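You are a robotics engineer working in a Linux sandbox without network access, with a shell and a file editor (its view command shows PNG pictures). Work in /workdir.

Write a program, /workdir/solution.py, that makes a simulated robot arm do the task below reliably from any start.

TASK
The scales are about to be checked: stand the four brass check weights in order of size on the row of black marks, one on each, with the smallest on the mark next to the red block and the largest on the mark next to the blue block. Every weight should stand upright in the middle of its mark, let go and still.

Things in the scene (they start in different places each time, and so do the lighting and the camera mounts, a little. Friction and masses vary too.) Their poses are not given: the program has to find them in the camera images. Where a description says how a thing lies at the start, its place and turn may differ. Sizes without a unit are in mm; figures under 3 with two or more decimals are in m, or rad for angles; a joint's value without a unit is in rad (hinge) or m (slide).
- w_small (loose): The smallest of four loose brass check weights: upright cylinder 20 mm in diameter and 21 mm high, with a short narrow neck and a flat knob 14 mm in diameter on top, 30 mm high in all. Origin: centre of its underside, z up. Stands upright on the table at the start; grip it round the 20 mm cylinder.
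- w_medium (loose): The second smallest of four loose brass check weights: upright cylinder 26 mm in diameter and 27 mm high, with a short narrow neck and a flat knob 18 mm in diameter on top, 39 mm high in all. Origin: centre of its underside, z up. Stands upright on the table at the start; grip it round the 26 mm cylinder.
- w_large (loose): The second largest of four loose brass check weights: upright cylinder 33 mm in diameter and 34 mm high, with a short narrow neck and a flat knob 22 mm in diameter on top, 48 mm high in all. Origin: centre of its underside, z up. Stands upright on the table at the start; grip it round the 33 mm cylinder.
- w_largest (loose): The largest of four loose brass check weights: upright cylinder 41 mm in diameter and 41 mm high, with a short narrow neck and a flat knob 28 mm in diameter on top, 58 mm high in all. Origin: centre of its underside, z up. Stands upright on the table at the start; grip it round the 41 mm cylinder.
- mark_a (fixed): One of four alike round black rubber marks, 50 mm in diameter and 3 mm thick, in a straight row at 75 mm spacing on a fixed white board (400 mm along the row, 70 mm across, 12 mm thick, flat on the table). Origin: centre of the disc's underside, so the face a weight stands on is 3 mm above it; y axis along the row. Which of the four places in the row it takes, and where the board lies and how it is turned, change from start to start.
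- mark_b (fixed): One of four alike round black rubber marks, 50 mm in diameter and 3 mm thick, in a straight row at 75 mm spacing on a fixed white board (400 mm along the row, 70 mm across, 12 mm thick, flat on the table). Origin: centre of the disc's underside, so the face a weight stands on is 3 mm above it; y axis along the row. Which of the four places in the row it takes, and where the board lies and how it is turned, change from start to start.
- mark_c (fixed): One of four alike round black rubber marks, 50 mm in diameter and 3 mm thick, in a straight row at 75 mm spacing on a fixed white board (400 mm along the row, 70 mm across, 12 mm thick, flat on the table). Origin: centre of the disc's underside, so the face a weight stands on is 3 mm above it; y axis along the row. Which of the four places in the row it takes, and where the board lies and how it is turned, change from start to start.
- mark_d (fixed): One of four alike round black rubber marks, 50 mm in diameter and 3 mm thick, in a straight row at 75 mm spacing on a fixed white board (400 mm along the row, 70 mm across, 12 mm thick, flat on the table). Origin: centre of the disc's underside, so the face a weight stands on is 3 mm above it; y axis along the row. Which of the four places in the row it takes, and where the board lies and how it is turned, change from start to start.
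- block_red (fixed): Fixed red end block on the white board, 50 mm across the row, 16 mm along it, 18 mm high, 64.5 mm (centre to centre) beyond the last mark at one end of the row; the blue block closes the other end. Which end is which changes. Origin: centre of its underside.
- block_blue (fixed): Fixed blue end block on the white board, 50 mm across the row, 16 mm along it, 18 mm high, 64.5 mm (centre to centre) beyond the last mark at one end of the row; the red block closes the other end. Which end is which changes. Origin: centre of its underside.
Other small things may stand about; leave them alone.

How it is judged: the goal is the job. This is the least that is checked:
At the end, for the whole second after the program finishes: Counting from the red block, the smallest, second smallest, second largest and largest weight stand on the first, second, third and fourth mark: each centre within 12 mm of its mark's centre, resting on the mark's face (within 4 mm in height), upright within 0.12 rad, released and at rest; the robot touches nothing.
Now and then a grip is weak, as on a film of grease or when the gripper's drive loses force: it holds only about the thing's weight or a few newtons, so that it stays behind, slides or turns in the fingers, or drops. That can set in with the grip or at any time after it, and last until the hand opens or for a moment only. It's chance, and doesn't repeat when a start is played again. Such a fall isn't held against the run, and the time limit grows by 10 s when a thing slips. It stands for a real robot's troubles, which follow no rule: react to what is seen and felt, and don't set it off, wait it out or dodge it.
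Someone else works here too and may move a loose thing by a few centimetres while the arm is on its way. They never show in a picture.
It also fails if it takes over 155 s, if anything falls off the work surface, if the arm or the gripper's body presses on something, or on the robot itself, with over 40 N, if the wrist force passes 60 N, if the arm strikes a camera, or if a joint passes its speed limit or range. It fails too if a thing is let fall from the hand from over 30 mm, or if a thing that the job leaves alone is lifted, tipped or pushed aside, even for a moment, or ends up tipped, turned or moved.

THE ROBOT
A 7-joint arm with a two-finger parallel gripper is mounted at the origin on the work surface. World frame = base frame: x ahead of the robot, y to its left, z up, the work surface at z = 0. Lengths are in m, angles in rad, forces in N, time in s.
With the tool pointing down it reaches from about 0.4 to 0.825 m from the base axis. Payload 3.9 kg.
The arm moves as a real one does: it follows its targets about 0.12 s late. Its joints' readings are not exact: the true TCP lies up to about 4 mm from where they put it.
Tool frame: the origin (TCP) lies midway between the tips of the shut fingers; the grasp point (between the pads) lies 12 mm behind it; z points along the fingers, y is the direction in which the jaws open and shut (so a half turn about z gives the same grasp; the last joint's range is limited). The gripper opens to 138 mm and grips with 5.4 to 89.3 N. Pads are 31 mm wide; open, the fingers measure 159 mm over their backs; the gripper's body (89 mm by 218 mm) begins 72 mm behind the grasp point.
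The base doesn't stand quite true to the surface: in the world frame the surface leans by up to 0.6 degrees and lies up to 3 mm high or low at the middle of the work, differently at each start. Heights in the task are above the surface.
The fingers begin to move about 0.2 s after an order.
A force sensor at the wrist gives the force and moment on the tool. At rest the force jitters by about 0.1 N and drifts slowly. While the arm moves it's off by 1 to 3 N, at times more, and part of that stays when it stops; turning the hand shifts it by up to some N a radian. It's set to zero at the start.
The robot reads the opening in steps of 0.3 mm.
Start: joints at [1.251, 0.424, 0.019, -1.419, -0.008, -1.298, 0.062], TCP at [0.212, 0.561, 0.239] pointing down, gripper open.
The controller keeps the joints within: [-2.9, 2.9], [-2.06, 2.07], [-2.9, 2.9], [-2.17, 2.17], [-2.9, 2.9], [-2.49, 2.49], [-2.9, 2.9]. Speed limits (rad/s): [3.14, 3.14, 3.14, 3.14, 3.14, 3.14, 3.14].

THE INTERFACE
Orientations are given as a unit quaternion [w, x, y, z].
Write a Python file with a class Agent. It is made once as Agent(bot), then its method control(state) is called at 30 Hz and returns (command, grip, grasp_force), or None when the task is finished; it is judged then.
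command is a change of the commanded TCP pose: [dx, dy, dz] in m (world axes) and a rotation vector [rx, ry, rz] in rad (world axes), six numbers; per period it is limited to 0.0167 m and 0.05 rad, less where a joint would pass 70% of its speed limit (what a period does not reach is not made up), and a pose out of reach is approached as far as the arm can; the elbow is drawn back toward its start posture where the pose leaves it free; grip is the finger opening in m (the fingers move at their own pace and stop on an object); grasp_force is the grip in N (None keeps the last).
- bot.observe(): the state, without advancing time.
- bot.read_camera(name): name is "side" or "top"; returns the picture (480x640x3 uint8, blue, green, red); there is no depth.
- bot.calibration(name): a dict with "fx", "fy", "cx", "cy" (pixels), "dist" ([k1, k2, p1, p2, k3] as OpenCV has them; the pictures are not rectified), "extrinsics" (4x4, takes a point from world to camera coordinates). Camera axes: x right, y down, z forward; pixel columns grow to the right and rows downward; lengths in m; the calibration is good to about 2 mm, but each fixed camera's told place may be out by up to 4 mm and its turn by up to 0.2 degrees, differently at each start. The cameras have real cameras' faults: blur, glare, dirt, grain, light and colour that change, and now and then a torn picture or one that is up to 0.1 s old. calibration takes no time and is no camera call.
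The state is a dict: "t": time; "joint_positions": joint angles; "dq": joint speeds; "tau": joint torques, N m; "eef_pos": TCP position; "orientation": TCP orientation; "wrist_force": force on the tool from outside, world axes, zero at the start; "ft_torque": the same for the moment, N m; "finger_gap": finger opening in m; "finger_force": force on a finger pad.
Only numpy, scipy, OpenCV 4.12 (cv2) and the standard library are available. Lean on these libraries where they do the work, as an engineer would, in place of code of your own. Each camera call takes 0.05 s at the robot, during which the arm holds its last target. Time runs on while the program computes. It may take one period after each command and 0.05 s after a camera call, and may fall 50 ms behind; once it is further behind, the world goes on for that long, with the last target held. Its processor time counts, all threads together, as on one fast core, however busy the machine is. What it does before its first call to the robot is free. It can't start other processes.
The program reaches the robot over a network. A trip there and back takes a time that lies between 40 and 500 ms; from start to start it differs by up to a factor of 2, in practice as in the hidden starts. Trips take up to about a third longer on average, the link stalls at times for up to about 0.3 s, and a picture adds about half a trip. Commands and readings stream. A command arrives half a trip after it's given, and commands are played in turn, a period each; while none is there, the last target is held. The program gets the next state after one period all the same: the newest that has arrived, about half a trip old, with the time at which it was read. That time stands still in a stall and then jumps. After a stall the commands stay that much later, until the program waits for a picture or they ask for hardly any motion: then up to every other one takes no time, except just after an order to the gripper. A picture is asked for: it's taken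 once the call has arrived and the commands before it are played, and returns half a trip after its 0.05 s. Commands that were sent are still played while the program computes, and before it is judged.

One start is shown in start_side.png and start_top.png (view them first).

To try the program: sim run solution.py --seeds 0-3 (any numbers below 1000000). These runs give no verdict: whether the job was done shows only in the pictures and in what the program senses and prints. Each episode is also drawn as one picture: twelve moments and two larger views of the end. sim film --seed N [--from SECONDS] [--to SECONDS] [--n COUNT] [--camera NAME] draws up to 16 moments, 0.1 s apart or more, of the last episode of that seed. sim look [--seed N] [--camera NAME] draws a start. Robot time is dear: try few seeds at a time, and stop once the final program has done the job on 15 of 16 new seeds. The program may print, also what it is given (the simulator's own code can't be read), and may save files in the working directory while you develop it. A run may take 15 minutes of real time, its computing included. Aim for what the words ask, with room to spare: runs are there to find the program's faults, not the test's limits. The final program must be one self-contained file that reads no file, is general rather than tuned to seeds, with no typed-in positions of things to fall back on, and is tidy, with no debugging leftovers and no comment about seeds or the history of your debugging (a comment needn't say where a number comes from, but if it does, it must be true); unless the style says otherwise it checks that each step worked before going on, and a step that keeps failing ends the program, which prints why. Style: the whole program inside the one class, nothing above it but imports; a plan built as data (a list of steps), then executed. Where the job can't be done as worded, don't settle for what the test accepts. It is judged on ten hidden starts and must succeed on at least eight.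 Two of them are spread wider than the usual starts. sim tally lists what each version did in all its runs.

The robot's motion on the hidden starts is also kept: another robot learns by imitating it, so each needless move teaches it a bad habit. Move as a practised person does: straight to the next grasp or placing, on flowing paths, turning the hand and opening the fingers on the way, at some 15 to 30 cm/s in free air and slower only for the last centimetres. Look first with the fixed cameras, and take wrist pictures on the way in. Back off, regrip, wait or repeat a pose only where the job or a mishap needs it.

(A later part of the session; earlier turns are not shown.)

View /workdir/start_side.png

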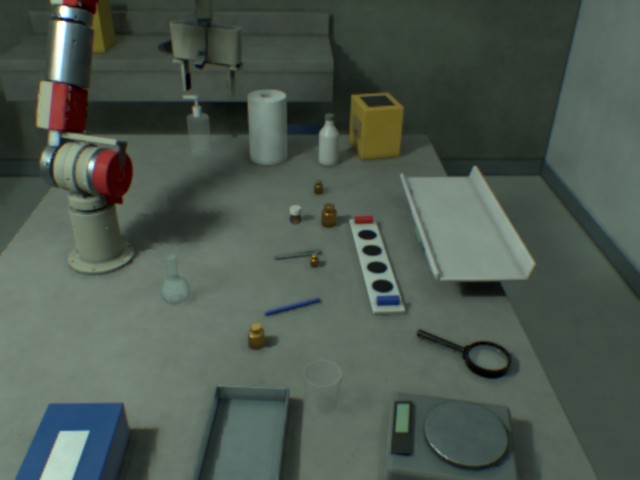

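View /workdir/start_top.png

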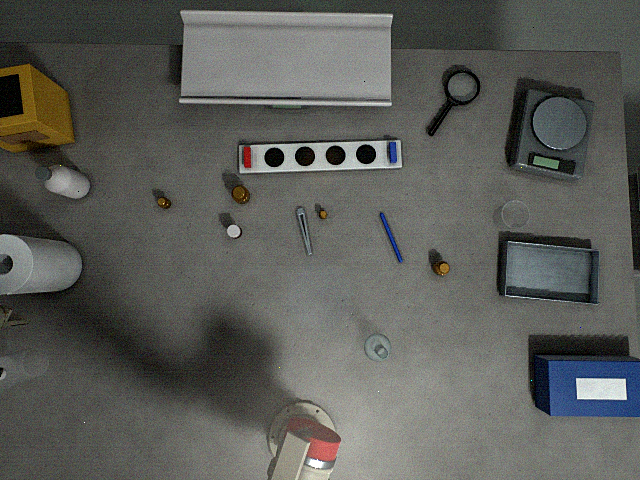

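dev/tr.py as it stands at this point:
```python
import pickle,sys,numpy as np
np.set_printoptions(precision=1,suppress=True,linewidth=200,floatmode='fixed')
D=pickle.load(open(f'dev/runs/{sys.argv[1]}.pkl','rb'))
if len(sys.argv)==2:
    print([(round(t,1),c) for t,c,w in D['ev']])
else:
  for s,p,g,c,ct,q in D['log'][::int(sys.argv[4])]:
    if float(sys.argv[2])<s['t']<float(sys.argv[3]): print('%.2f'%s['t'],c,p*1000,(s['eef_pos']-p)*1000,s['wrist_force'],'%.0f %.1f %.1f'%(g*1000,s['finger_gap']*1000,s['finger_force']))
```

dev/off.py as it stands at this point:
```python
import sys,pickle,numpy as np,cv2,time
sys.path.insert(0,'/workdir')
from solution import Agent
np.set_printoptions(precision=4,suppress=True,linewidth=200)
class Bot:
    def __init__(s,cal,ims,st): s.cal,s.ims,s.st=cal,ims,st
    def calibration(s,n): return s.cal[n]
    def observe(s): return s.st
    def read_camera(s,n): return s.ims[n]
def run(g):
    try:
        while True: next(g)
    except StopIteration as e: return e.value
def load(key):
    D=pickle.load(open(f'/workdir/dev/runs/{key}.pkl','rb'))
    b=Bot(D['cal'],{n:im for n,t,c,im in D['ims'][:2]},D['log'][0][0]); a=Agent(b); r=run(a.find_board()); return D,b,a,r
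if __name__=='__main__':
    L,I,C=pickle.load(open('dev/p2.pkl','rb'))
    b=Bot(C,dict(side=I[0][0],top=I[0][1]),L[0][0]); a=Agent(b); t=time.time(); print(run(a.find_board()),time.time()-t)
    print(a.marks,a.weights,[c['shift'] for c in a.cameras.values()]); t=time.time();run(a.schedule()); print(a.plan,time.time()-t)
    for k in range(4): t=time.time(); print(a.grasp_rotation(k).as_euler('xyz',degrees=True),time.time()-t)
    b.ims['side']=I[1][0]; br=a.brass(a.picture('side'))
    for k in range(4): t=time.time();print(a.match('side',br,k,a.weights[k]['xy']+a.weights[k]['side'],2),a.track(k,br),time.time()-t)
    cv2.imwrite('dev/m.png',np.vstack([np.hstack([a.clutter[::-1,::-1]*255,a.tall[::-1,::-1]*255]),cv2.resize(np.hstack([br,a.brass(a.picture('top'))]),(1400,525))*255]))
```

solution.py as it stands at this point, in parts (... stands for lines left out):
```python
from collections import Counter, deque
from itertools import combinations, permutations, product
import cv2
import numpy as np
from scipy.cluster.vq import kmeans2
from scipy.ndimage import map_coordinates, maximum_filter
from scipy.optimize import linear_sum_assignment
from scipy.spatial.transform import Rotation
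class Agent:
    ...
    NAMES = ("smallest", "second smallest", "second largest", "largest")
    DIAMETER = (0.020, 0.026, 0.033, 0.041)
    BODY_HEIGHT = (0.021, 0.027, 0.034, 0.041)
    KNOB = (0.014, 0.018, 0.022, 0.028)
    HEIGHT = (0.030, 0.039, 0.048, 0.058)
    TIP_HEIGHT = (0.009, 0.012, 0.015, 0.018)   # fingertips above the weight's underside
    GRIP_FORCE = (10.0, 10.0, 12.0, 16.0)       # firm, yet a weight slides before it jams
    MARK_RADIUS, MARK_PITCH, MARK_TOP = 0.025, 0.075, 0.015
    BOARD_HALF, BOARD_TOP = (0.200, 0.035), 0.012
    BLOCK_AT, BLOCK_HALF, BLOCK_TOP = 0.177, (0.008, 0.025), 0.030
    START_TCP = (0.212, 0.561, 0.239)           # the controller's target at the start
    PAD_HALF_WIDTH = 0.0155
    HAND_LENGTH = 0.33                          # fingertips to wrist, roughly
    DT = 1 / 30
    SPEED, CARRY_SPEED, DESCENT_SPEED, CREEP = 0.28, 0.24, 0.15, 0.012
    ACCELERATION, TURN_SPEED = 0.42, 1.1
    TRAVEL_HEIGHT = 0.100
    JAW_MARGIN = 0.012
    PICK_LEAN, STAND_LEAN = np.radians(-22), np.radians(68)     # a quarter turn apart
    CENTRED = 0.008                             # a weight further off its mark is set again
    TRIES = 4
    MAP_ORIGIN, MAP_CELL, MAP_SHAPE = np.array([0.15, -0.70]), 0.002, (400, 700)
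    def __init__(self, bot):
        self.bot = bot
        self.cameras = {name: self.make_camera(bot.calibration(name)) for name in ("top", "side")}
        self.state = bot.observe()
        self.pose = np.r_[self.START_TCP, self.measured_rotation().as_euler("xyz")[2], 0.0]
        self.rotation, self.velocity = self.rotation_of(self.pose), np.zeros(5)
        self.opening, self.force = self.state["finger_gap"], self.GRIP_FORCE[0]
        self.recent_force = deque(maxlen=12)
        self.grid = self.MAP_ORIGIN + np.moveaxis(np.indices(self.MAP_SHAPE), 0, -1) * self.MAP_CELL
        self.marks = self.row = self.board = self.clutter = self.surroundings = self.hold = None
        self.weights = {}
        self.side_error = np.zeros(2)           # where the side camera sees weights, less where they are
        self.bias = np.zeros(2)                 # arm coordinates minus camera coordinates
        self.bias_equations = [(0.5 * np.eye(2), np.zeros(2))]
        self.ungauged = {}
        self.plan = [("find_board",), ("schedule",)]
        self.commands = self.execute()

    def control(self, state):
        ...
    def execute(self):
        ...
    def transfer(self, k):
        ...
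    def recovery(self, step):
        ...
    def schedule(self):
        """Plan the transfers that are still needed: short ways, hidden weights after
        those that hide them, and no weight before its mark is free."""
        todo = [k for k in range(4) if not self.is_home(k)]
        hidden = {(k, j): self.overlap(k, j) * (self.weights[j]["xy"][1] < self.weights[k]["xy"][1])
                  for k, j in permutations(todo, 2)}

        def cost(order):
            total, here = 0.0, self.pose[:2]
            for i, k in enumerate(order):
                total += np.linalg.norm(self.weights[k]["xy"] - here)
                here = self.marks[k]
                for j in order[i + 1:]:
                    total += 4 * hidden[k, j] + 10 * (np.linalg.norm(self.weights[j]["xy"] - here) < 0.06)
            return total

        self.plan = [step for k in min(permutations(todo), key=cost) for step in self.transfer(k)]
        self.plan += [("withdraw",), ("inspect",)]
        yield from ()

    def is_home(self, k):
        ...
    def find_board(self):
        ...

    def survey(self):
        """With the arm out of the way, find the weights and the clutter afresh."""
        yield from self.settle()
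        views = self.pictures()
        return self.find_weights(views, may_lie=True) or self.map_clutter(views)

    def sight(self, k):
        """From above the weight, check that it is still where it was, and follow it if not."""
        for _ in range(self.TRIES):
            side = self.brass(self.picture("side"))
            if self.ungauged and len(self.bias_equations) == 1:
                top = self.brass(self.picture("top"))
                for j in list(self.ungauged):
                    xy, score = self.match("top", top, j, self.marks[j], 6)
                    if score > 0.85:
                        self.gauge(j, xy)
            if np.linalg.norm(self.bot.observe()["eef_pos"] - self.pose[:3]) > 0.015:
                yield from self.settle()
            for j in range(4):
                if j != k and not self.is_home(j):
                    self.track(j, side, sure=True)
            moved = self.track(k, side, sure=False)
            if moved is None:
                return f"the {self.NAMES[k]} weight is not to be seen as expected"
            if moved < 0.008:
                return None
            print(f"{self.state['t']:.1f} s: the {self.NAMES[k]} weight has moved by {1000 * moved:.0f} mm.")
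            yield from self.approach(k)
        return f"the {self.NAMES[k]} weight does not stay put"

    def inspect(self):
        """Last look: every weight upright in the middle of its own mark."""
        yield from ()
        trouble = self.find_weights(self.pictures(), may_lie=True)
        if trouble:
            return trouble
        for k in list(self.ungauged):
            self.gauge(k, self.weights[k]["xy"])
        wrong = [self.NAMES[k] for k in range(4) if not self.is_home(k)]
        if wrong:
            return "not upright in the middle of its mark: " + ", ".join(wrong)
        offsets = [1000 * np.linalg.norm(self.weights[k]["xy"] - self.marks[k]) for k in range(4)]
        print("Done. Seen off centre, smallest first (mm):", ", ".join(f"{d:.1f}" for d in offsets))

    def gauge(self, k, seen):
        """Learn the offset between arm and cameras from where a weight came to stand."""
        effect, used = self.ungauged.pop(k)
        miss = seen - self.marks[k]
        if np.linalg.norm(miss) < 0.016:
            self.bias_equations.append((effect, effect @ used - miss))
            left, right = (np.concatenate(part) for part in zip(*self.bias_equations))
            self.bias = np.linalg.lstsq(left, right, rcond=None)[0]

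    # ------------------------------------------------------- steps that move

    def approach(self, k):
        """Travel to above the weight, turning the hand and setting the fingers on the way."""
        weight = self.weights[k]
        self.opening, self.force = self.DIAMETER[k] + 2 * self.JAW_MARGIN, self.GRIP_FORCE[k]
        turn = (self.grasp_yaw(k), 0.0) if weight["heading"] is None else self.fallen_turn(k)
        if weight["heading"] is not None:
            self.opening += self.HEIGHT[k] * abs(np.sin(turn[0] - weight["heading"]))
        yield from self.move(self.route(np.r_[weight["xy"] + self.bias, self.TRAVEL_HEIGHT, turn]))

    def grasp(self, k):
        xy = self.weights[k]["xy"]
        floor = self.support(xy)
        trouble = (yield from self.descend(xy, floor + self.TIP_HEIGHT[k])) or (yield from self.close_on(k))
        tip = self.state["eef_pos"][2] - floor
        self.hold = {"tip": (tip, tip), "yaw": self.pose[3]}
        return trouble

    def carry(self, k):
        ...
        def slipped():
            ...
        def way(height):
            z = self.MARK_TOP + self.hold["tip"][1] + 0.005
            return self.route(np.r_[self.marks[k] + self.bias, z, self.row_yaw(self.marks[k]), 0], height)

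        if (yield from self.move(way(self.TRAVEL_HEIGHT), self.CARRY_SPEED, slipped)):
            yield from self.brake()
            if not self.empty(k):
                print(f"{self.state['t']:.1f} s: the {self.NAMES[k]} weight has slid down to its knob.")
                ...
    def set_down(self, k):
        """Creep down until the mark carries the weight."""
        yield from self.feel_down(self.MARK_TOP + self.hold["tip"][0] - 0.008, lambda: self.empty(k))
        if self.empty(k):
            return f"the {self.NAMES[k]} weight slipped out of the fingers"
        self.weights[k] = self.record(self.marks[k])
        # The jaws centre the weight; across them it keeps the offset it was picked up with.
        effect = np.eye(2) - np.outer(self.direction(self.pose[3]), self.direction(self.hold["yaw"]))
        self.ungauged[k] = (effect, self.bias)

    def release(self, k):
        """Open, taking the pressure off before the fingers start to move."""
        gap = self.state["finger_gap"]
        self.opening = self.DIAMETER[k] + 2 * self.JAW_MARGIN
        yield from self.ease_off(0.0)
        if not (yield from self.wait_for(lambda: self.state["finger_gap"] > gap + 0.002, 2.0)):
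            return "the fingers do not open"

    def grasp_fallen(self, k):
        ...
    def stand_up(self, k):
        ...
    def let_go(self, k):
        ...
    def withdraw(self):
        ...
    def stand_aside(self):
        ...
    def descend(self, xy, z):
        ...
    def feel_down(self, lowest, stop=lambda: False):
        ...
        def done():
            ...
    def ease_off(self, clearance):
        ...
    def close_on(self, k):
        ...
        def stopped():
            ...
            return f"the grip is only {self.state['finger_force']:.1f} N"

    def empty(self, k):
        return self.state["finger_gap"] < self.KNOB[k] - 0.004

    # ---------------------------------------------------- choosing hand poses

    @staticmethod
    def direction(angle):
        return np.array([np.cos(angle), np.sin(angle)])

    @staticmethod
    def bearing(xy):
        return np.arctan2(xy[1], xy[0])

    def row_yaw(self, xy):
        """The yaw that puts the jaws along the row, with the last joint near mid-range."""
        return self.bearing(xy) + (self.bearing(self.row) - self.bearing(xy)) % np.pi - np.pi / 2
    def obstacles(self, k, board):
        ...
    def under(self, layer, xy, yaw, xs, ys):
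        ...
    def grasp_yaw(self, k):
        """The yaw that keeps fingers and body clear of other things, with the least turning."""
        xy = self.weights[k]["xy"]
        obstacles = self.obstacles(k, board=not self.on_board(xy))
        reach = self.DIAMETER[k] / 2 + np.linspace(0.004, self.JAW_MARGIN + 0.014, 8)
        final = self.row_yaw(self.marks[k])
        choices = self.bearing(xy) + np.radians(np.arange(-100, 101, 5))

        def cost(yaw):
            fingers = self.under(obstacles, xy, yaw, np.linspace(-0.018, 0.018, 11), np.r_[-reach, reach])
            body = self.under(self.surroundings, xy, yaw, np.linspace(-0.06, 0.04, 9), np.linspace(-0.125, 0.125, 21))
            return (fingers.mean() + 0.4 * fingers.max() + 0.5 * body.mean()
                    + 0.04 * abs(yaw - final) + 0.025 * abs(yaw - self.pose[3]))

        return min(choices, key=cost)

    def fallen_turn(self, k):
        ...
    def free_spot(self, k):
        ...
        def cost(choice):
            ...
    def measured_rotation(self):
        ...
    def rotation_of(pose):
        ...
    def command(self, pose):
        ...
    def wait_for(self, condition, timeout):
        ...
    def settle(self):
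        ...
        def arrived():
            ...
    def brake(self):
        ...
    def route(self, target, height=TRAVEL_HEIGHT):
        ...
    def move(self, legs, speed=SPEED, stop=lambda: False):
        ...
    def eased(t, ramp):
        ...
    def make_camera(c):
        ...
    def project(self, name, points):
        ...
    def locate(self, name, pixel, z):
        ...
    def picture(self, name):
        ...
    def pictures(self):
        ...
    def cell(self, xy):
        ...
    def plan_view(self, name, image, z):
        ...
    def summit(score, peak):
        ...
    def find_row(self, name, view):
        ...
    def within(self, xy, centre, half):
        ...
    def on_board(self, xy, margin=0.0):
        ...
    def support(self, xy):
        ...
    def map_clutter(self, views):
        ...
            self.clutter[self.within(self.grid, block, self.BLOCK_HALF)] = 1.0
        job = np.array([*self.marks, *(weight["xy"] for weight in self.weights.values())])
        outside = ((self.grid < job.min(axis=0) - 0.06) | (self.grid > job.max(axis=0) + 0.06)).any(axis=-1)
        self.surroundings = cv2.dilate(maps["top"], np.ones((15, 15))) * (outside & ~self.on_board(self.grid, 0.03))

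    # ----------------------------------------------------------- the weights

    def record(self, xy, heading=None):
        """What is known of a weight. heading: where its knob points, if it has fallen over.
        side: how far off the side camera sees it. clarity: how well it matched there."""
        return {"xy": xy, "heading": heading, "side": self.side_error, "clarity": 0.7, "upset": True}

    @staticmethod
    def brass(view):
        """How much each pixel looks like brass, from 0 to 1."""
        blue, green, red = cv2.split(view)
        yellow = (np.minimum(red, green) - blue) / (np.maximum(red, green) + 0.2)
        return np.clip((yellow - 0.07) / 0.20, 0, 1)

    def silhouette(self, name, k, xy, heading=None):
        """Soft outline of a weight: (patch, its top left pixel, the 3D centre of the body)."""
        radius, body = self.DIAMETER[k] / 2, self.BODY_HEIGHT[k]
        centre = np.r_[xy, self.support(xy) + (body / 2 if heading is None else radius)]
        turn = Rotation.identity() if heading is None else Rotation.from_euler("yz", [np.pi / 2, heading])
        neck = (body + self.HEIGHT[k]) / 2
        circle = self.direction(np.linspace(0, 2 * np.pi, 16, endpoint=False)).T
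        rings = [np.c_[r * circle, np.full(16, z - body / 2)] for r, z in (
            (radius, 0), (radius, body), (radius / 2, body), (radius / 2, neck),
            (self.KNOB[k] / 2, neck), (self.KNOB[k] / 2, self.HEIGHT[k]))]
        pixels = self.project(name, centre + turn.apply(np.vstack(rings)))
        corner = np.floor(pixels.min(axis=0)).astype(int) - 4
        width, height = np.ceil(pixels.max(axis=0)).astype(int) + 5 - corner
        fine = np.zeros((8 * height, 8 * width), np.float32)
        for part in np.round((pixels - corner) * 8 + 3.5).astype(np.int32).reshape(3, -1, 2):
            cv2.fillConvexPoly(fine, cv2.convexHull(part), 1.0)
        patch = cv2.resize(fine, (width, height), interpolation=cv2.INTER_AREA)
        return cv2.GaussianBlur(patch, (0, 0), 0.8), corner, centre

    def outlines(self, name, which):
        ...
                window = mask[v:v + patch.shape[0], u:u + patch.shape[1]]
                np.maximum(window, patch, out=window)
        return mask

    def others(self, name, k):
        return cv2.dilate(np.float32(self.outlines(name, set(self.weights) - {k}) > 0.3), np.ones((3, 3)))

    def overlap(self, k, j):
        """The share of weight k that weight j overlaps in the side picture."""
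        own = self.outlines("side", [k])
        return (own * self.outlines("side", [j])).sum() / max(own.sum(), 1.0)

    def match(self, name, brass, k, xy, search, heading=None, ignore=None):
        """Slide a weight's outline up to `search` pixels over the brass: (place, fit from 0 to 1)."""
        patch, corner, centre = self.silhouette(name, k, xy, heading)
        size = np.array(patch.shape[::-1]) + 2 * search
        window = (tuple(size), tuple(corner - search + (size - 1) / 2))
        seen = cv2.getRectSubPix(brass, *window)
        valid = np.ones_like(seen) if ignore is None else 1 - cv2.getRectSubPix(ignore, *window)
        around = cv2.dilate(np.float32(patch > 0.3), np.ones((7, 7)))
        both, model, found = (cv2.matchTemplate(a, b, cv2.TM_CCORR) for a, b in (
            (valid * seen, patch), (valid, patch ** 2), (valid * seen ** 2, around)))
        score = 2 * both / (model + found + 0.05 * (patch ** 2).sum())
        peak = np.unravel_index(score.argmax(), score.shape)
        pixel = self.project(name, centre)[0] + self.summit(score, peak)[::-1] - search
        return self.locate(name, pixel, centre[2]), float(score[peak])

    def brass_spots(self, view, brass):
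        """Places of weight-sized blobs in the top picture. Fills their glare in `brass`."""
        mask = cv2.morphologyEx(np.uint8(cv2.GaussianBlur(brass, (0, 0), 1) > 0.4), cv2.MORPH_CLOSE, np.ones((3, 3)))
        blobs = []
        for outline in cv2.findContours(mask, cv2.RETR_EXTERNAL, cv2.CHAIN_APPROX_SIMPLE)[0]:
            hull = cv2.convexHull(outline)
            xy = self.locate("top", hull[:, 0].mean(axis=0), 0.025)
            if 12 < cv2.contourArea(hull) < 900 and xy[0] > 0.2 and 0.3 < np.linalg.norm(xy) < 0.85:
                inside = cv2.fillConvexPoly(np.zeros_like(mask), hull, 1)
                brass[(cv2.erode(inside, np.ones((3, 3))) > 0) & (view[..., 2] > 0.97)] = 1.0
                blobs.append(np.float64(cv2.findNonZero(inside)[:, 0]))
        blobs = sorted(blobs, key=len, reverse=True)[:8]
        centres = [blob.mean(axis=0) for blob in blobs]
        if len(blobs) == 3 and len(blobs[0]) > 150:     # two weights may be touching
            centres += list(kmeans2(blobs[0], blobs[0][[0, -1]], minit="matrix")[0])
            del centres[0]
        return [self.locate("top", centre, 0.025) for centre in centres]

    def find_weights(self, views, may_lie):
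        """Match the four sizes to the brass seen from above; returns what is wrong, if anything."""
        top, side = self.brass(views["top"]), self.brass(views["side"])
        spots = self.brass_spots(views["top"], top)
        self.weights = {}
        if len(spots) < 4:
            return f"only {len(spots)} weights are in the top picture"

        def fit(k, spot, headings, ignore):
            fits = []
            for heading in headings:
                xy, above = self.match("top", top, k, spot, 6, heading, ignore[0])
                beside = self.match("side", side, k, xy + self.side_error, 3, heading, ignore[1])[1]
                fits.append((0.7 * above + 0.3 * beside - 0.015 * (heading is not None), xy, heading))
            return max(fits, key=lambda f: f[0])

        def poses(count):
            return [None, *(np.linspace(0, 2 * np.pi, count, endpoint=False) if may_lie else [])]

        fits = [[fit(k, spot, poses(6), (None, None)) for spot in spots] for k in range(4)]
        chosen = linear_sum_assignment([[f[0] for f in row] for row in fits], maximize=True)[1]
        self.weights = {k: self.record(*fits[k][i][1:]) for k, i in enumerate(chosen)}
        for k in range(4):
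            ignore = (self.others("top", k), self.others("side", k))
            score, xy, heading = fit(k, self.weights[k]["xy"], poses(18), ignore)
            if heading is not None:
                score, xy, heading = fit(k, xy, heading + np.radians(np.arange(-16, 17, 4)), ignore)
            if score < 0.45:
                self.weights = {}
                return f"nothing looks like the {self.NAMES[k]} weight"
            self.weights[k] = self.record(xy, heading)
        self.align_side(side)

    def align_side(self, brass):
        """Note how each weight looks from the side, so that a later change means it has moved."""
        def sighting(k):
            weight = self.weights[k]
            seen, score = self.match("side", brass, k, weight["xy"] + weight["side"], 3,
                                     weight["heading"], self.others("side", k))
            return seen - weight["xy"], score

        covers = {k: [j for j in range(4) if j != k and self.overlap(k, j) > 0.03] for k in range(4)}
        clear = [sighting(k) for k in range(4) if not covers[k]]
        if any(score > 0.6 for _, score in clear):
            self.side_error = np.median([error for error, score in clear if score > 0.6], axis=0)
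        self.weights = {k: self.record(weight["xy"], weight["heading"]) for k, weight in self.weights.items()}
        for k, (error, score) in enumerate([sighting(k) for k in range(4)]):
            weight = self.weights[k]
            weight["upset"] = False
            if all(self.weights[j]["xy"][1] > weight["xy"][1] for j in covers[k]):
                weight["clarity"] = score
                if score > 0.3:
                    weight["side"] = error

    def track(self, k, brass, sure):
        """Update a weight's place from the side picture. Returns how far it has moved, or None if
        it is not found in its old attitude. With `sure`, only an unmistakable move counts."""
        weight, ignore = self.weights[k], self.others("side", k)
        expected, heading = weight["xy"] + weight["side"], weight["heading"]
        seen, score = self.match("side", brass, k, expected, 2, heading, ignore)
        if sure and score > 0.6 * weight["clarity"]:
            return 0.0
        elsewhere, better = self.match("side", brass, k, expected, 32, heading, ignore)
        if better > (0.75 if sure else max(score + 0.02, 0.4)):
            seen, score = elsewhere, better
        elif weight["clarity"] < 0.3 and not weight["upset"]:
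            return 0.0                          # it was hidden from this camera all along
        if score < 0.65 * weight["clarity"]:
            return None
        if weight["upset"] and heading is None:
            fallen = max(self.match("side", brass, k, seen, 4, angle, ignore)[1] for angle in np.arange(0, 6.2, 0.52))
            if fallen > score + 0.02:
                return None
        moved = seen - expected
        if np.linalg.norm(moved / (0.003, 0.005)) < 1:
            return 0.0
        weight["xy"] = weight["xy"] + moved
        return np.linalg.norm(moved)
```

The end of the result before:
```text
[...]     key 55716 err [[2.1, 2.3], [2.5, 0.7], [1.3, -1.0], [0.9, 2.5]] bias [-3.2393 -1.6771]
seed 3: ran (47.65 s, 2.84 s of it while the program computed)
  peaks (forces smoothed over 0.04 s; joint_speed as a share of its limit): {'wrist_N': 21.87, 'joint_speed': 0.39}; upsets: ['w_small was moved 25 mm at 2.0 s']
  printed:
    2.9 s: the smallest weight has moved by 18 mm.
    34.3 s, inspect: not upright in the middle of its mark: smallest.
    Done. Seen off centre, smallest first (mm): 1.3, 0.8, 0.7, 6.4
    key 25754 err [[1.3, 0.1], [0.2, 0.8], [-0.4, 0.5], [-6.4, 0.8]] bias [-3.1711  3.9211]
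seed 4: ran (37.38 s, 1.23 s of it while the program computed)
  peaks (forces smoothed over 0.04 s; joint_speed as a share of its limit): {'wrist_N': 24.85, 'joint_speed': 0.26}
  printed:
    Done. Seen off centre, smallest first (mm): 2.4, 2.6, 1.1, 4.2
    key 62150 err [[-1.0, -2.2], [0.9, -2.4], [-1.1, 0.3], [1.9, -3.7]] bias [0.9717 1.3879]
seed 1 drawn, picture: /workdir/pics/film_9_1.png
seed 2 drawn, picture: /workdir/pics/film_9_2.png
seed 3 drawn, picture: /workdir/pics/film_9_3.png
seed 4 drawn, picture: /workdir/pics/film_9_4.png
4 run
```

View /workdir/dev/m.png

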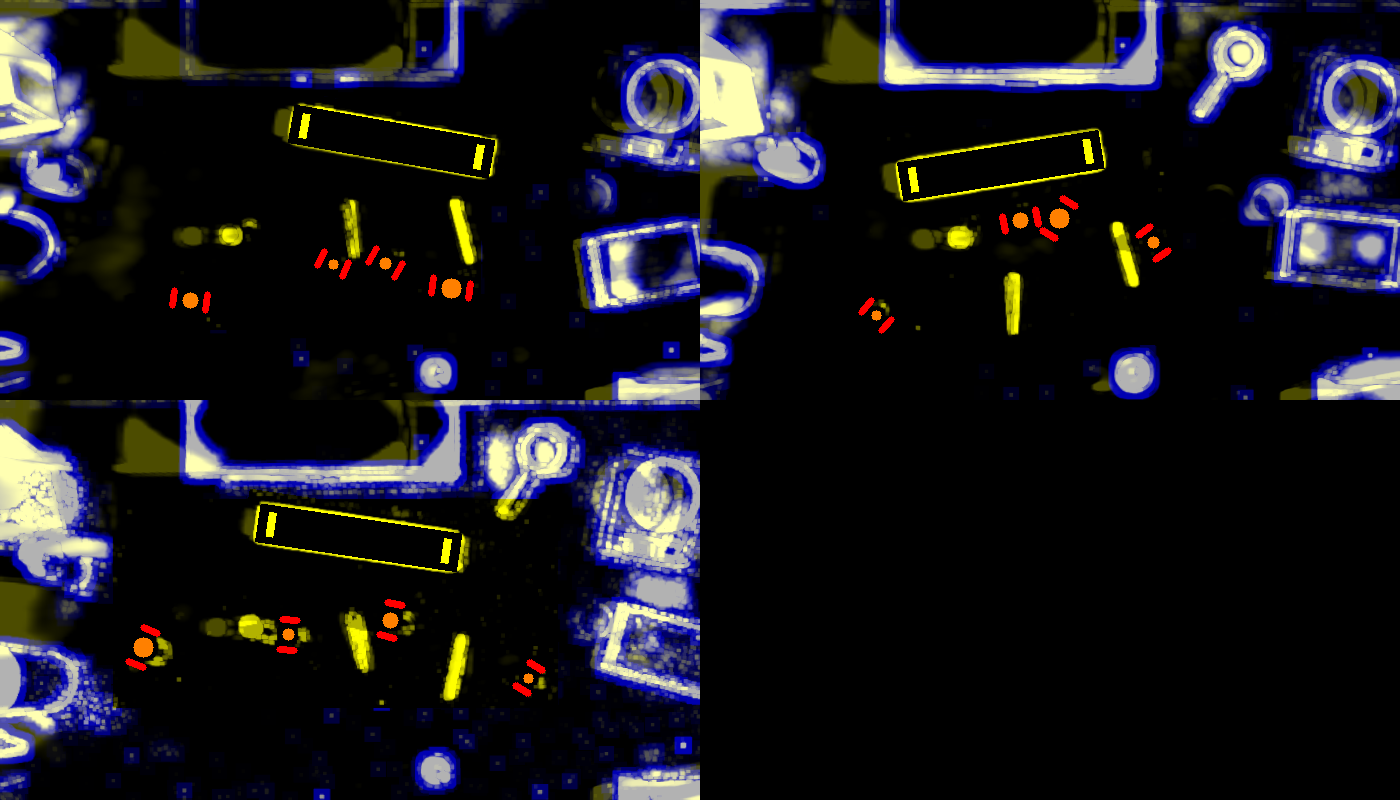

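```bash
cd /workdir; python3 dev/tr.py 25754; python3 - <<'E'
import sys; sys.path.insert(0,'dev')
from off import *
D,b,a,r=load('25754'); print(a.marks,a.side_error,[c['shift'] for c in a.cameras.values()])
for k,w in a.weights.items(): print(k,w)
for t,c,w in D['ev']:
    if c[0] in('grasp','approach'): print(t,c,w[c[1]]['xy'],(w[c[1]]['xy']-a.marks[c[1]])*1000)
L=D['log']
from scipy.spatial.transform import Rotation as R
for l,m in zip(L[1:],L):
    if l[3]!=m[3] and l[3][0] in('carry','release'): print(l[3],l[0]['eef_pos'],(l[0]['eef_pos']-l[1])*1000,R.from_quat(l[5]).as_euler('xyz',degrees=True)[2])
print([(round(l[0]['t'],1),l[3],round(l[4],2)) for l in L if l[4]>.04])
T=[]
for n,t,c,im in D['ims']:
    print(n,t,c)
    if n=='side' and len(T)<6:
        b.ims['side']=im; br=a.brass(a.picture('side')); u,v=a.project('side',np.r_[a.weights[0]['xy'],0.015])[0].astype(int)
        T+=[im[v-20:v+20,u-20:u+20],cv2.cvtColor(np.uint8(br*255),8)[v-20:v+20,u-20:u+20]]
row1=cv2.resize(np.hstack(T),(1680,280),interpolation=0)
D,b,a,r=load('56312'); T=[];U=[]
for s in (5,9,11,12,16,17,24):
    b.ims={c:cv2.imread(f'dev/looks/{c}_{s}.png') for c in('top','side')}
    v=a.pictures(); br=a.brass(v['top']); sp=a.brass_spots(v['top'],br); print(s,np.array(sp).round(2).tolist())
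    p=max(sp[:4],key=lambda p:a.match('top',br,3,p,6)[1]); u,v=a.project('top',np.r_[p,0.025])[0].astype(int)
    T.append(b.ims['top'][v-20:v+20,u-20:u+20]);U.append(cv2.cvtColor(np.uint8(br*255),8)[v-20:v+20,u-20:u+20])
cv2.imwrite('dev/m.png',np.vstack([row1,cv2.resize(np.vstack([np.hstack(T),np.hstack(U)]),None,fx=6,fy=6,interpolation=0)]))
E
```

View /workdir/dev/m.png

```text
[(0.0, ('find_board',)), (0.0, ('approach', 0)), (2.9, ('sight', 0)), (2.9, ('approach', 0)), (3.7, ('grasp', 0)), (5.6, ('carry', 0)), (8.7, ('set_down', 0)), (9.5, ('release', 0)), (10.0, ('approach', 2)), (11.7, ('sight', 2)), (11.7, ('grasp', 2)), (14.0, ('carry', 2)), (16.4, ('set_down', 2)), (17.1, ('release', 2)), (17.5, ('approach', 1)), (19.5, ('sight', 1)), (19.5, ('grasp', 1)), (21.4, ('carry', 1)), (24.3, ('set_down', 1)), (24.9, ('release', 1)), (25.4, ('approach', 3)), (27.3, ('sight', 3)), (27.3, ('grasp', 3)), (29.2, ('carry', 3)), (31.4, ('set_down', 3)), (32.0, ('release', 3)), (32.5, ('withdraw',)), (34.3, ('inspect',)), (34.3, ('approach', 0)), (38.1, ('sight', 0)), (38.1, ('grasp', 0)), (39.9, ('carry', 0)), (41.3, ('set_down', 0)), (42.1, ('release', 0)), (42.6, ('withdraw',)), (44.4, ('inspect',))]
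[[ 0.6222  0.1158]
 [ 0.6244  0.0408]
 [ 0.6267 -0.0342]
 [ 0.6289 -0.1091]] [-0.0001 -0.0036] [array([0.0002, 0.0016, 0.    ]), array([-0.0002, -0.0091,  0.    ])]
0 {'xy': array([0.4756, 0.4033]), 'heading': None, 'side': array([-0.    , -0.0056]), 'clarity': 0.6812136769294739, 'upset': False}
1 {'xy': array([ 0.5129, -0.245 ]), 'heading': None, 'side': array([0.0004, 0.0065]), 'clarity': 0.9231536984443665, 'upset': False}
2 {'xy': array([0.4915, 0.1083]), 'heading': None, 'side': array([-0.0001, -0.0013]), 'clarity': 0.9274775981903076, 'upset': False}
3 {'xy': array([ 0.5198, -0.1774]), 'heading': None, 'side': array([-0.0001, -0.0036]), 'clarity': 0.7, 'upset': False}
0.0 ('approach', 0) [0.4756 0.4033] [-146.627  287.539]
2.8833 ('approach', 0) [0.4648 0.4183] [-157.374   302.5387]
3.6833 ('grasp', 0) [0.4648 0.4183] [-157.374   302.5387]
10.025 ('approach', 2) [0.4915 0.1083] [-135.1247  142.4431]
11.6917 ('grasp', 2) [0.4915 0.1083] [-135.1247  142.4431]
17.5333 ('approach', 1) [ 0.5129 -0.245 ] [-111.5653 -285.7695]
19.4583 ('grasp', 1) [ 0.5129 -0.245 ] [-111.5653 -285.7695]
25.375 ('approach', 3) [ 0.5198 -0.1774] [-109.1371  -68.3208]
27.3417 ('grasp', 3) [ 0.5203 -0.1701] [-108.6393  -60.9268]
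34.2583 ('approach', 0) [0.6311 0.1118] [ 8.9615 -3.9777]
38.0583 ('grasp', 0) [0.6311 0.1118] [ 8.9615 -3.9777]
('carry', 0) [0.4653 0.4186 0.0086] [ 0.4837  0.2985 -0.3954] 61.98618052869375
('release', 0) [0.623  0.1158 0.0244] [0.7712 0.035  4.3117] 1.7144788571895542
('carry', 2) [0.4875 0.113  0.0146] [ 0.1222 -0.2603 -0.4547] 42.423326541843394
('release', 2) [ 0.6234 -0.029   0.031 ] [0.8341 0.1948 3.3354] 1.7144788571895795
('carry', 1) [ 0.5089 -0.2399  0.0117] [ 0.2337  0.1043 -0.3454] 39.46890445145588
('release', 1) [0.6211 0.0459 0.0288] [0.7893 0.1113 3.5653] 1.7144788571895542
('carry', 3) [ 0.5168 -0.163   0.0177] [ 0.6795  2.0907 -0.3172] 41.15049310133334
('release', 3) [ 0.6257 -0.1037  0.0343] [0.9371 0.5046 3.4755] 1.7144788571895542
('carry', 0) [0.6287 0.1159 0.0238] [ 0.6924  0.1422 -0.2157] 0.04467107275301956
('release', 0) [0.6197 0.1197 0.0236] [ 0.6807 -0.018   3.598 ] 1.7144788571895668
[(0.0, ('approach', 0), 0.8), (2.9, ('approach', 0), 0.06), (3.7, ('grasp', 0), 0.05), (11.7, ('grasp', 2), 0.12), (19.5, ('grasp', 1), 0.06), (27.3, ('grasp', 3), 0.05), (34.3, ('approach', 0), 3.5), (38.1, ('grasp', 0), 0.04), (44.4, ('inspect',), 3.35)]
side 0.0 ('find_board',)
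top 0.0 ('find_board',)
side 2.8833 ('sight', 0)
side 3.6833 ('approach', 0)
side 11.6917 ('sight', 2)
top 11.6917 ('sight', 2)
side 19.4583 ('sight', 1)
side 27.3417 ('sight', 3)
side 34.2583 ('inspect',)
top 34.2583 ('inspect',)
side 38.0583 ('sight', 0)
side 44.3917 ('inspect',)
top 44.3917 ('inspect',)
5 [[0.41, 0.32], [0.54, -0.39], [0.47, 0.01], [0.49, -0.12]]
9 [[0.34, -0.37], [0.51, 0.14], [0.46, -0.06], [0.49, 0.09]]
11 [[0.54, 0.17], [0.36, -0.42], [0.38, 0.16], [0.42, -0.2]]
12 [[0.53, -0.36], [0.48, 0.17], [0.42, -0.13], [0.43, 0.34]]
16 [[0.36, -0.38], [0.46, -0.04], [0.41, 0.1], [0.37, 0.25]]
17 [[0.45, -0.09], [0.43, -0.22], [0.45, 0.22], [0.55, 0.05]]
24 [[0.47, 0.36], [0.4, -0.16], [0.45, 0.54], [0.42, -0.22], [0.41, 0.57], [0.47, 0.03], [0.77, -0.12]]
```

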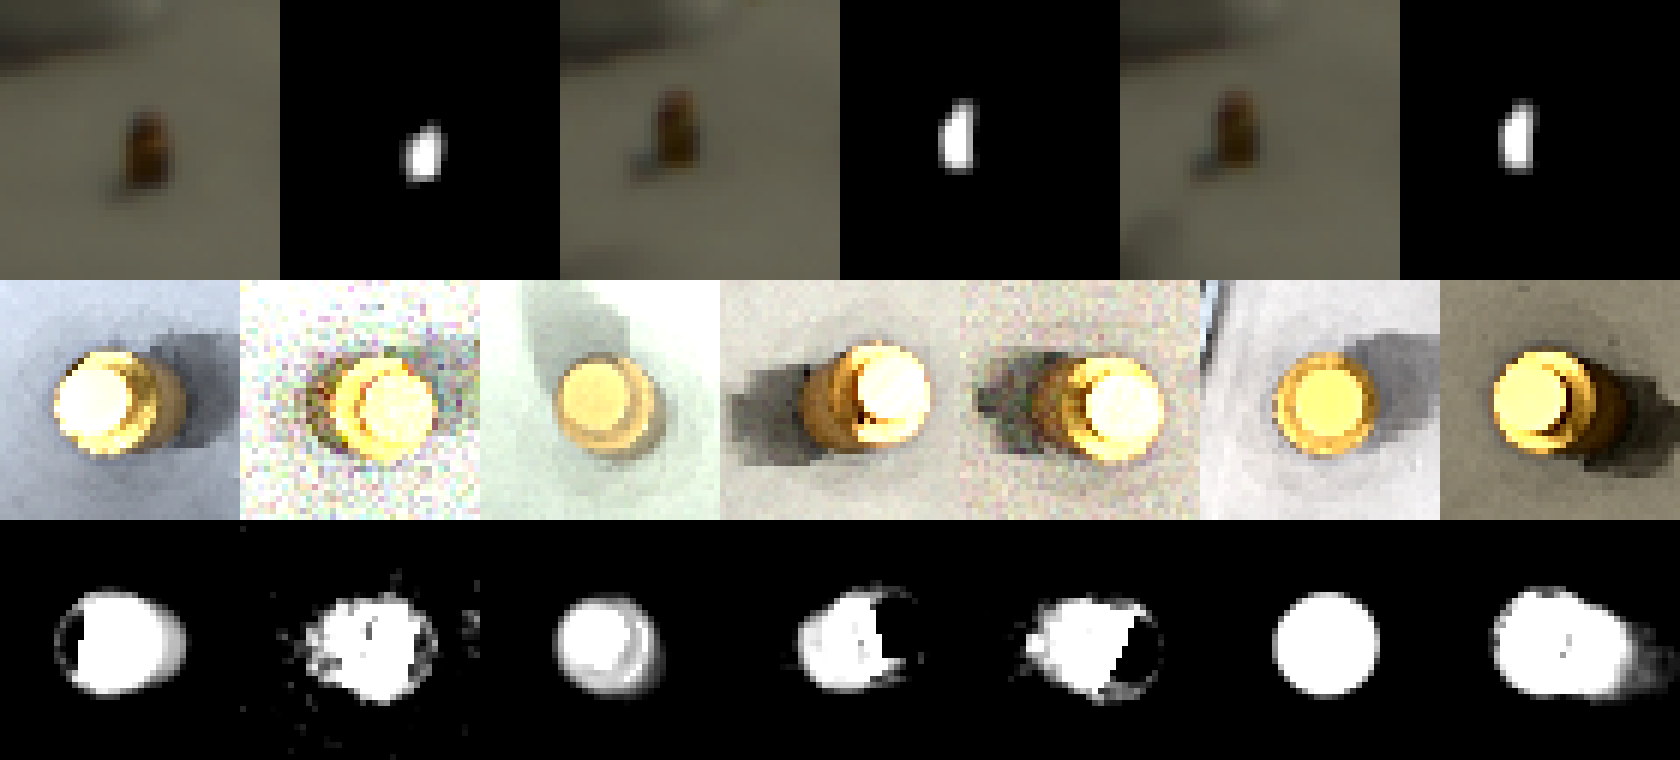

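```bash
cd /workdir; python3 - <<'E'
s=open('solution.py').read()
def rep(a,b):
    global s
    assert s.count(a)==1,(s.count(a),a); s=s.replace(a,b)
def between(a,b,new):
    global s
    i=s.index(a); j=s.index(b,i); s=s[:i]+new+s[j:]
between("        self.side_error = np.zeros(2)","        self.plan = [(\"find_board\",)",'''        self.side_trend = np.zeros((2, 2))      # the side camera's error: constant, and per metre of y
        self.bias = np.zeros(2)                 # arm coordinates minus camera coordinates
        self.bias_samples, self.ungauged = [], {}
''')
between("    def sight(self, k):","    def inspect",'''    def sight(self, k):
        """From above the weight, check that it is still where it was, and follow it if not."""
        weight = self.weights[k]
        for _ in range(self.TRIES):
            side = self.brass(self.picture("side"))
            if np.linalg.norm(self.bot.observe()["eef_pos"] - self.pose[:3]) > 0.015:
                yield from self.settle()
            for j in range(4):
                if j != k and not self.is_home(j):
                    self.track(j, side, sure=True)
            moved = self.track(k, side, sure=False)
            if moved is None:
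                return f"the {self.NAMES[k]} weight is not to be seen as expected"
            if moved > 0.004 or (self.ungauged and not self.bias_samples):
                self.refine_from_above(k)
            if moved < 0.010:
                return None
            print(f"{self.state['t']:.1f} s: the {self.NAMES[k]} weight has moved by {1000 * moved:.0f} mm.")
            weight["margin"] = self.JAW_MARGIN + 0.003
            yield from self.approach(k)
        return f"the {self.NAMES[k]} weight does not stay put"

    def refine_from_above(self, k):
        """Measure weight k and those just placed in the top picture, where the arm does not hide them."""
        top = self.brass_from_above(self.picture("top"))[0]
        for j in {k, *self.ungauged}:
            weight = self.weights[j]
            xy, score = self.match("top", top, j, weight["xy"], 6, weight["heading"])
            if score > 0.88 and j == k:
                weight["side"], weight["xy"] = weight["side"] + weight["xy"] - xy, xy
            elif score > 0.88:
                self.gauge(j, xy)

''')
between("    def gauge(self","    # ------------------------------------------------------- steps that move",'''    def gauge(self, k, seen):
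        """Learn the offset between arm and cameras from where a weight came to stand. It shows
        along the row, where the jaws centre the weight; across it, picking and placing cancel."""
        used, miss = self.ungauged.pop(k), seen - self.marks[k]
        if np.linalg.norm(miss) < 0.016:
            self.bias_samples.append((used - miss) @ self.row)
            self.bias = self.row * sum(self.bias_samples) / (len(self.bias_samples) + 0.2)

''')
between("        # The jaws centre the weight; across them","    def release",'''        self.ungauged[k] = self.bias

''')
rep('''        self.opening, self.force = self.DIAMETER[k] + 2 * self.JAW_MARGIN, self.GRIP_FORCE[k]
''','''        self.opening, self.force = self.DIAMETER[k] + 2 * weight["margin"], self.GRIP_FORCE[k]
''')
rep('np.linspace(0.004, self.JAW_MARGIN + 0.014, 8)','np.linspace(0.004, self.weights[k]["margin"] + 0.014, 8)')
rep('''        tip = self.state["eef_pos"][2] - floor
        self.hold = {"tip": (tip, tip), "yaw": self.pose[3]}
''','''        self.hang = (self.state["eef_pos"][2] - floor,) * 2
''')
s=s.replace('self.hold["tip"]','self.hang')
rep(" = self.surroundings = self.hold = None\n"," = self.surroundings = None\n        self.hang = None                        # least and most that the held weight reaches below the fingertips\n")
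between("    def record(self","    @staticmethod\n    def brass(",'''    def record(self, xy, heading=None):
        """What is known of a weight. heading: where its knob points, if it has fallen over.
        side: how far off the side camera sees it. clarity: how well it matched there.
        upset: it may have toppled since. margin: room to leave beside it in the jaws."""
        return {"xy": xy, "heading": heading, "side": self.side_error(xy), "clarity": 0.7,
                "upset": True, "margin": self.JAW_MARGIN}

    def side_error(self, xy):
        return self.side_trend[0] + xy[1] * self.side_trend[1]

''')
between("    def brass_spots(","    def find_weights",'''    def brass_from_above(self, view):
        """The brass in a top picture with its glare filled in, and the places of weight-sized blobs."""
        brass, square = self.brass(view), np.ones((3, 3))
        mask = cv2.morphologyEx(np.uint8(cv2.GaussianBlur(brass, (0, 0), 1) > 0.4), cv2.MORPH_CLOSE, square)
        red, blobs = np.ascontiguousarray(view[..., 2]), []
        for outline in cv2.findContours(mask, cv2.RETR_EXTERNAL, cv2.CHAIN_APPROX_SIMPLE)[0]:
            hull = cv2.convexHull(outline)
            xy = self.locate("top", hull[:, 0].mean(axis=0), 0.025)
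            if not (10 < cv2.contourArea(hull) < 900 and xy[0] > 0.2 and 0.3 < np.linalg.norm(xy) < 0.85):
                continue
            u, v, width, height = cv2.boundingRect(hull)
            box = np.s_[max(v - 12, 0):v + height + 12, max(u - 12, 0):u + width + 12]
            inside = cv2.fillConvexPoly(np.zeros_like(mask), hull, 1)[box]
            glare = red[box] > 1.08 * np.percentile(red[box][inside == 0], 70)
            if not self.on_board(xy, 0.02):
                for _ in range(8):
                    grown = cv2.dilate(inside, square) & glare & (inside == 0)
                    inside |= grown
                brass[box][(inside > 0) & glare] = 1.0
            brass[box][(cv2.erode(inside, square) > 0) & (red[box] > 0.97)] = 1.0
            blobs.append(cv2.findNonZero(inside)[:, 0] + np.float64([box[1].start, box[0].start]))
        blobs = sorted(blobs, key=len, reverse=True)[:8]
        centres = [blob.mean(axis=0) for blob in blobs]
        if len(blobs) == 3 and len(blobs[0]) > 150:     # two weights may be touching
            centres[:1] = kmeans2(blobs[0], blobs[0][[0, -1]], minit="matrix")[0]
        return brass, [self.locate("top", centre, 0.025) for centre in centres]

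''')
rep("""                    grown = cv2.dilate(inside, square) & glare & (inside == 0)
                    inside |= grown
""","""                    inside |= cv2.dilate(inside, square) & glare
""")
between('        top, side = self.brass(views["top"])','        self.weights = {}\n        if len','''        (top, spots), side = self.brass_from_above(views["top"]), self.brass(views["side"])
''')
between("        def fit(k, spot","        def poses",'''        def fit(k, spot, headings, ignore):
            above = [(*self.match("top", top, k, spot, 6, heading, ignore[0]), heading) for heading in headings]
            best, fits = max(score for _, score, _ in above), []
            for xy, score, heading in above:
                if score > best - 0.06:
                    beside = self.match("side", side, k, xy + self.side_error(xy), 3, heading, ignore[1])[1]
                    fits.append((0.7 * score + 0.3 * beside - 0.015 * (heading is not None), xy, heading))
            return max(fits, key=lambda f: f[0])

''')
between("        covers = {k:","    def track(",'''        hidden = [any(self.hidden(k, j) > 0.03 for j in range(4) if j != k) for k in range(4)]
        for _ in range(2):
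            sightings = {k: sighting(k) for k in range(4) if not hidden[k]}
            rows = [(1, self.weights[k]["xy"][1], *error) for k, (error, score) in sightings.items() if score > 0.55]
            rows = np.array(rows + [(0.1, 0, 0, 0), (0, 0.15, 0, 0)])       # with little to go by, assume no error
            self.side_trend = np.linalg.lstsq(rows[:, :2], rows[:, 2:], rcond=None)[0]
            for weight in self.weights.values():
                weight["side"], weight["upset"] = self.side_error(weight["xy"]), False
        for k, (error, score) in sightings.items():
            self.weights[k]["clarity"] = score
            if score > 0.3:
                self.weights[k]["side"] = error

''')
between("    def overlap(","    def match(",'''    def hidden(self, k, by):
        """The share of weight k that another hides in the side picture."""
        if self.weights[by]["xy"][1] > self.weights[k]["xy"][1]:
            return 0.0
        own = self.outlines("side", [k])
        return (own * self.outlines("side", [by])).sum() / max(own.sum(), 1.0)

''')
between("        hidden = {(k, j)","        def cost(order)",'''        hidden = {(k, j): self.hidden(k, j) for k, j in permutations(todo, 2)}

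''')
i=s.index("        moved = seen - expected")
s=s[:i]+'''        moved = seen - expected
        if not weight["upset"]:                 # a change within the camera's scatter is no move
            moved *= np.clip((np.linalg.norm(moved / (0.004, 0.008)) - 0.6) / 0.6, 0, 1)
        weight["xy"] = weight["xy"] + moved
        return np.linalg.norm(moved)
'''
rep("""        turn = Rotation.identity() if heading is None else Rotation.from_euler("yz", [np.pi / 2, heading])
""","""        axes = np.eye(3)
        if heading is not None:
            axes = np.array([(0, 0, -1), (*self.direction(heading + np.pi / 2), 0), (*self.direction(heading), 0)])
""")
rep("centre + turn.apply(np.vstack(rings))","centre + np.vstack(rings) @ axes")
open('solution.py','w').write(s)
E
cat > dev/t3.py <<'E'
import sys; sys.path.insert(0,'dev')
from off import *
import glob
def f0(view):
    b,g,r=cv2.split(view); return np.clip(((np.minimum(r,g)-b)/(np.maximum(r,g)+.2)-.07)/.2,0,1)
def f1(view):
    b,g,r=cv2.split(view); return np.clip((np.sqrt(np.maximum(g-b,0)*np.maximum(r-b,0))/(np.maximum(r,g)+.2)-.08)/.24,0,1)
def f2(view):
    b,g,r=cv2.split(view); y=((r+g)/2-b)/(np.maximum(r,g)+.2)
    gate=cv2.dilate(np.float32(cv2.GaussianBlur(f0(view),(0,0),1)>.4),np.ones((5,5)))
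    return np.maximum(f0(view),gate*np.clip((y-.09)/.26,0,1))
for f in (f0,f1,f2):
    Agent.brass=staticmethod(f); dev=[];sc=[];res=[];tp=[]
    for p in sorted(glob.glob('dev/runs/*.pkl')):
        key=p[-9:-4]; D,b,a,r=load(key)
        br=a.brass_from_above(a.picture('top'))[0]
        for k,w in a.weights.items(): res.append(w['side']-a.side_error(w['xy'])); sc.append(w['clarity']); tp.append(a.match('top',br,k,w['xy'],3)[1])
        done=set()
        for n,t,c,im in D['ims'][2:]:
            if n=='side' and c[0]=='sight' and t<30 and c[1] not in done:
                k=c[1]; b.ims['side']=im; w=a.weights[k]; x,s=a.match('side',a.brass(a.picture('side')),k,w['xy']+w['side'],8,None,a.others('side',k)); dev.append((x-w['xy']-w['side'])*1000); done.add(k); a.weights[k]=a.record(a.marks[k])
    print(f.__name__,'res',np.std(res,0)*1000,'clar',np.min(sc),np.mean(sc),'top',np.min(tp),np.mean(tp)); print(np.array(dev).round(1).T)
E
python3 dev/t3.py
```

```text
f0 res [0.657  1.0142] clar 0.6299262642860413 0.8674520117044449 top 0.9249445199966431 0.9469848304986954
[[-10.9   0.   -0.3   0.1   0.   15.9   0.1   0.1   0.    0.2   0.    0.1  -0.2  -0.2  -2.4  -0.2   1.1   0.6   0.1]
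 [ 15.5  -0.2  -0.5  -1.6  -0.3  -8.5   0.1   1.8  -0.   -0.8   0.   -0.3  -0.9   0.   -1.9  -0.9  -1.2  -0.8  -1.2]]
f1 res [0.6433 0.8792] clar 0.7 0.8901900303363799 top 0.9377255439758301 0.9533050864934921
[[-11.3   0.1  -0.3  -0.   -0.   15.9   0.    0.3   0.1   0.3   0.1  -0.   -0.2  -0.2  -2.5  -0.3   0.8   0.4  -0.1]
 [ 16.7  -0.2  -0.3  -1.2  -0.   -8.9   0.2   1.4  -0.1  -1.    0.    0.   -1.    0.6  -1.3  -1.2  -1.   -0.7  -0.9]]
f2 res [0.6399 1.056 ] clar 0.7 0.8865803998708724 top 0.9308058619499207 0.9513739168643951
[[-11.4   0.1  -0.2  -0.    0.1  15.9   0.    0.2   0.1   0.3   0.1  -0.   -0.2   0.1  -2.3  -0.3   0.9   0.5   0. ]
 [ 16.8  -0.1  -0.3  -1.3  -0.1  -8.6   0.2   1.2   0.1  -1.1   0.2  -0.1  -0.9   0.6  -1.7  -0.8  -1.3  -0.8  -0.8]]
```

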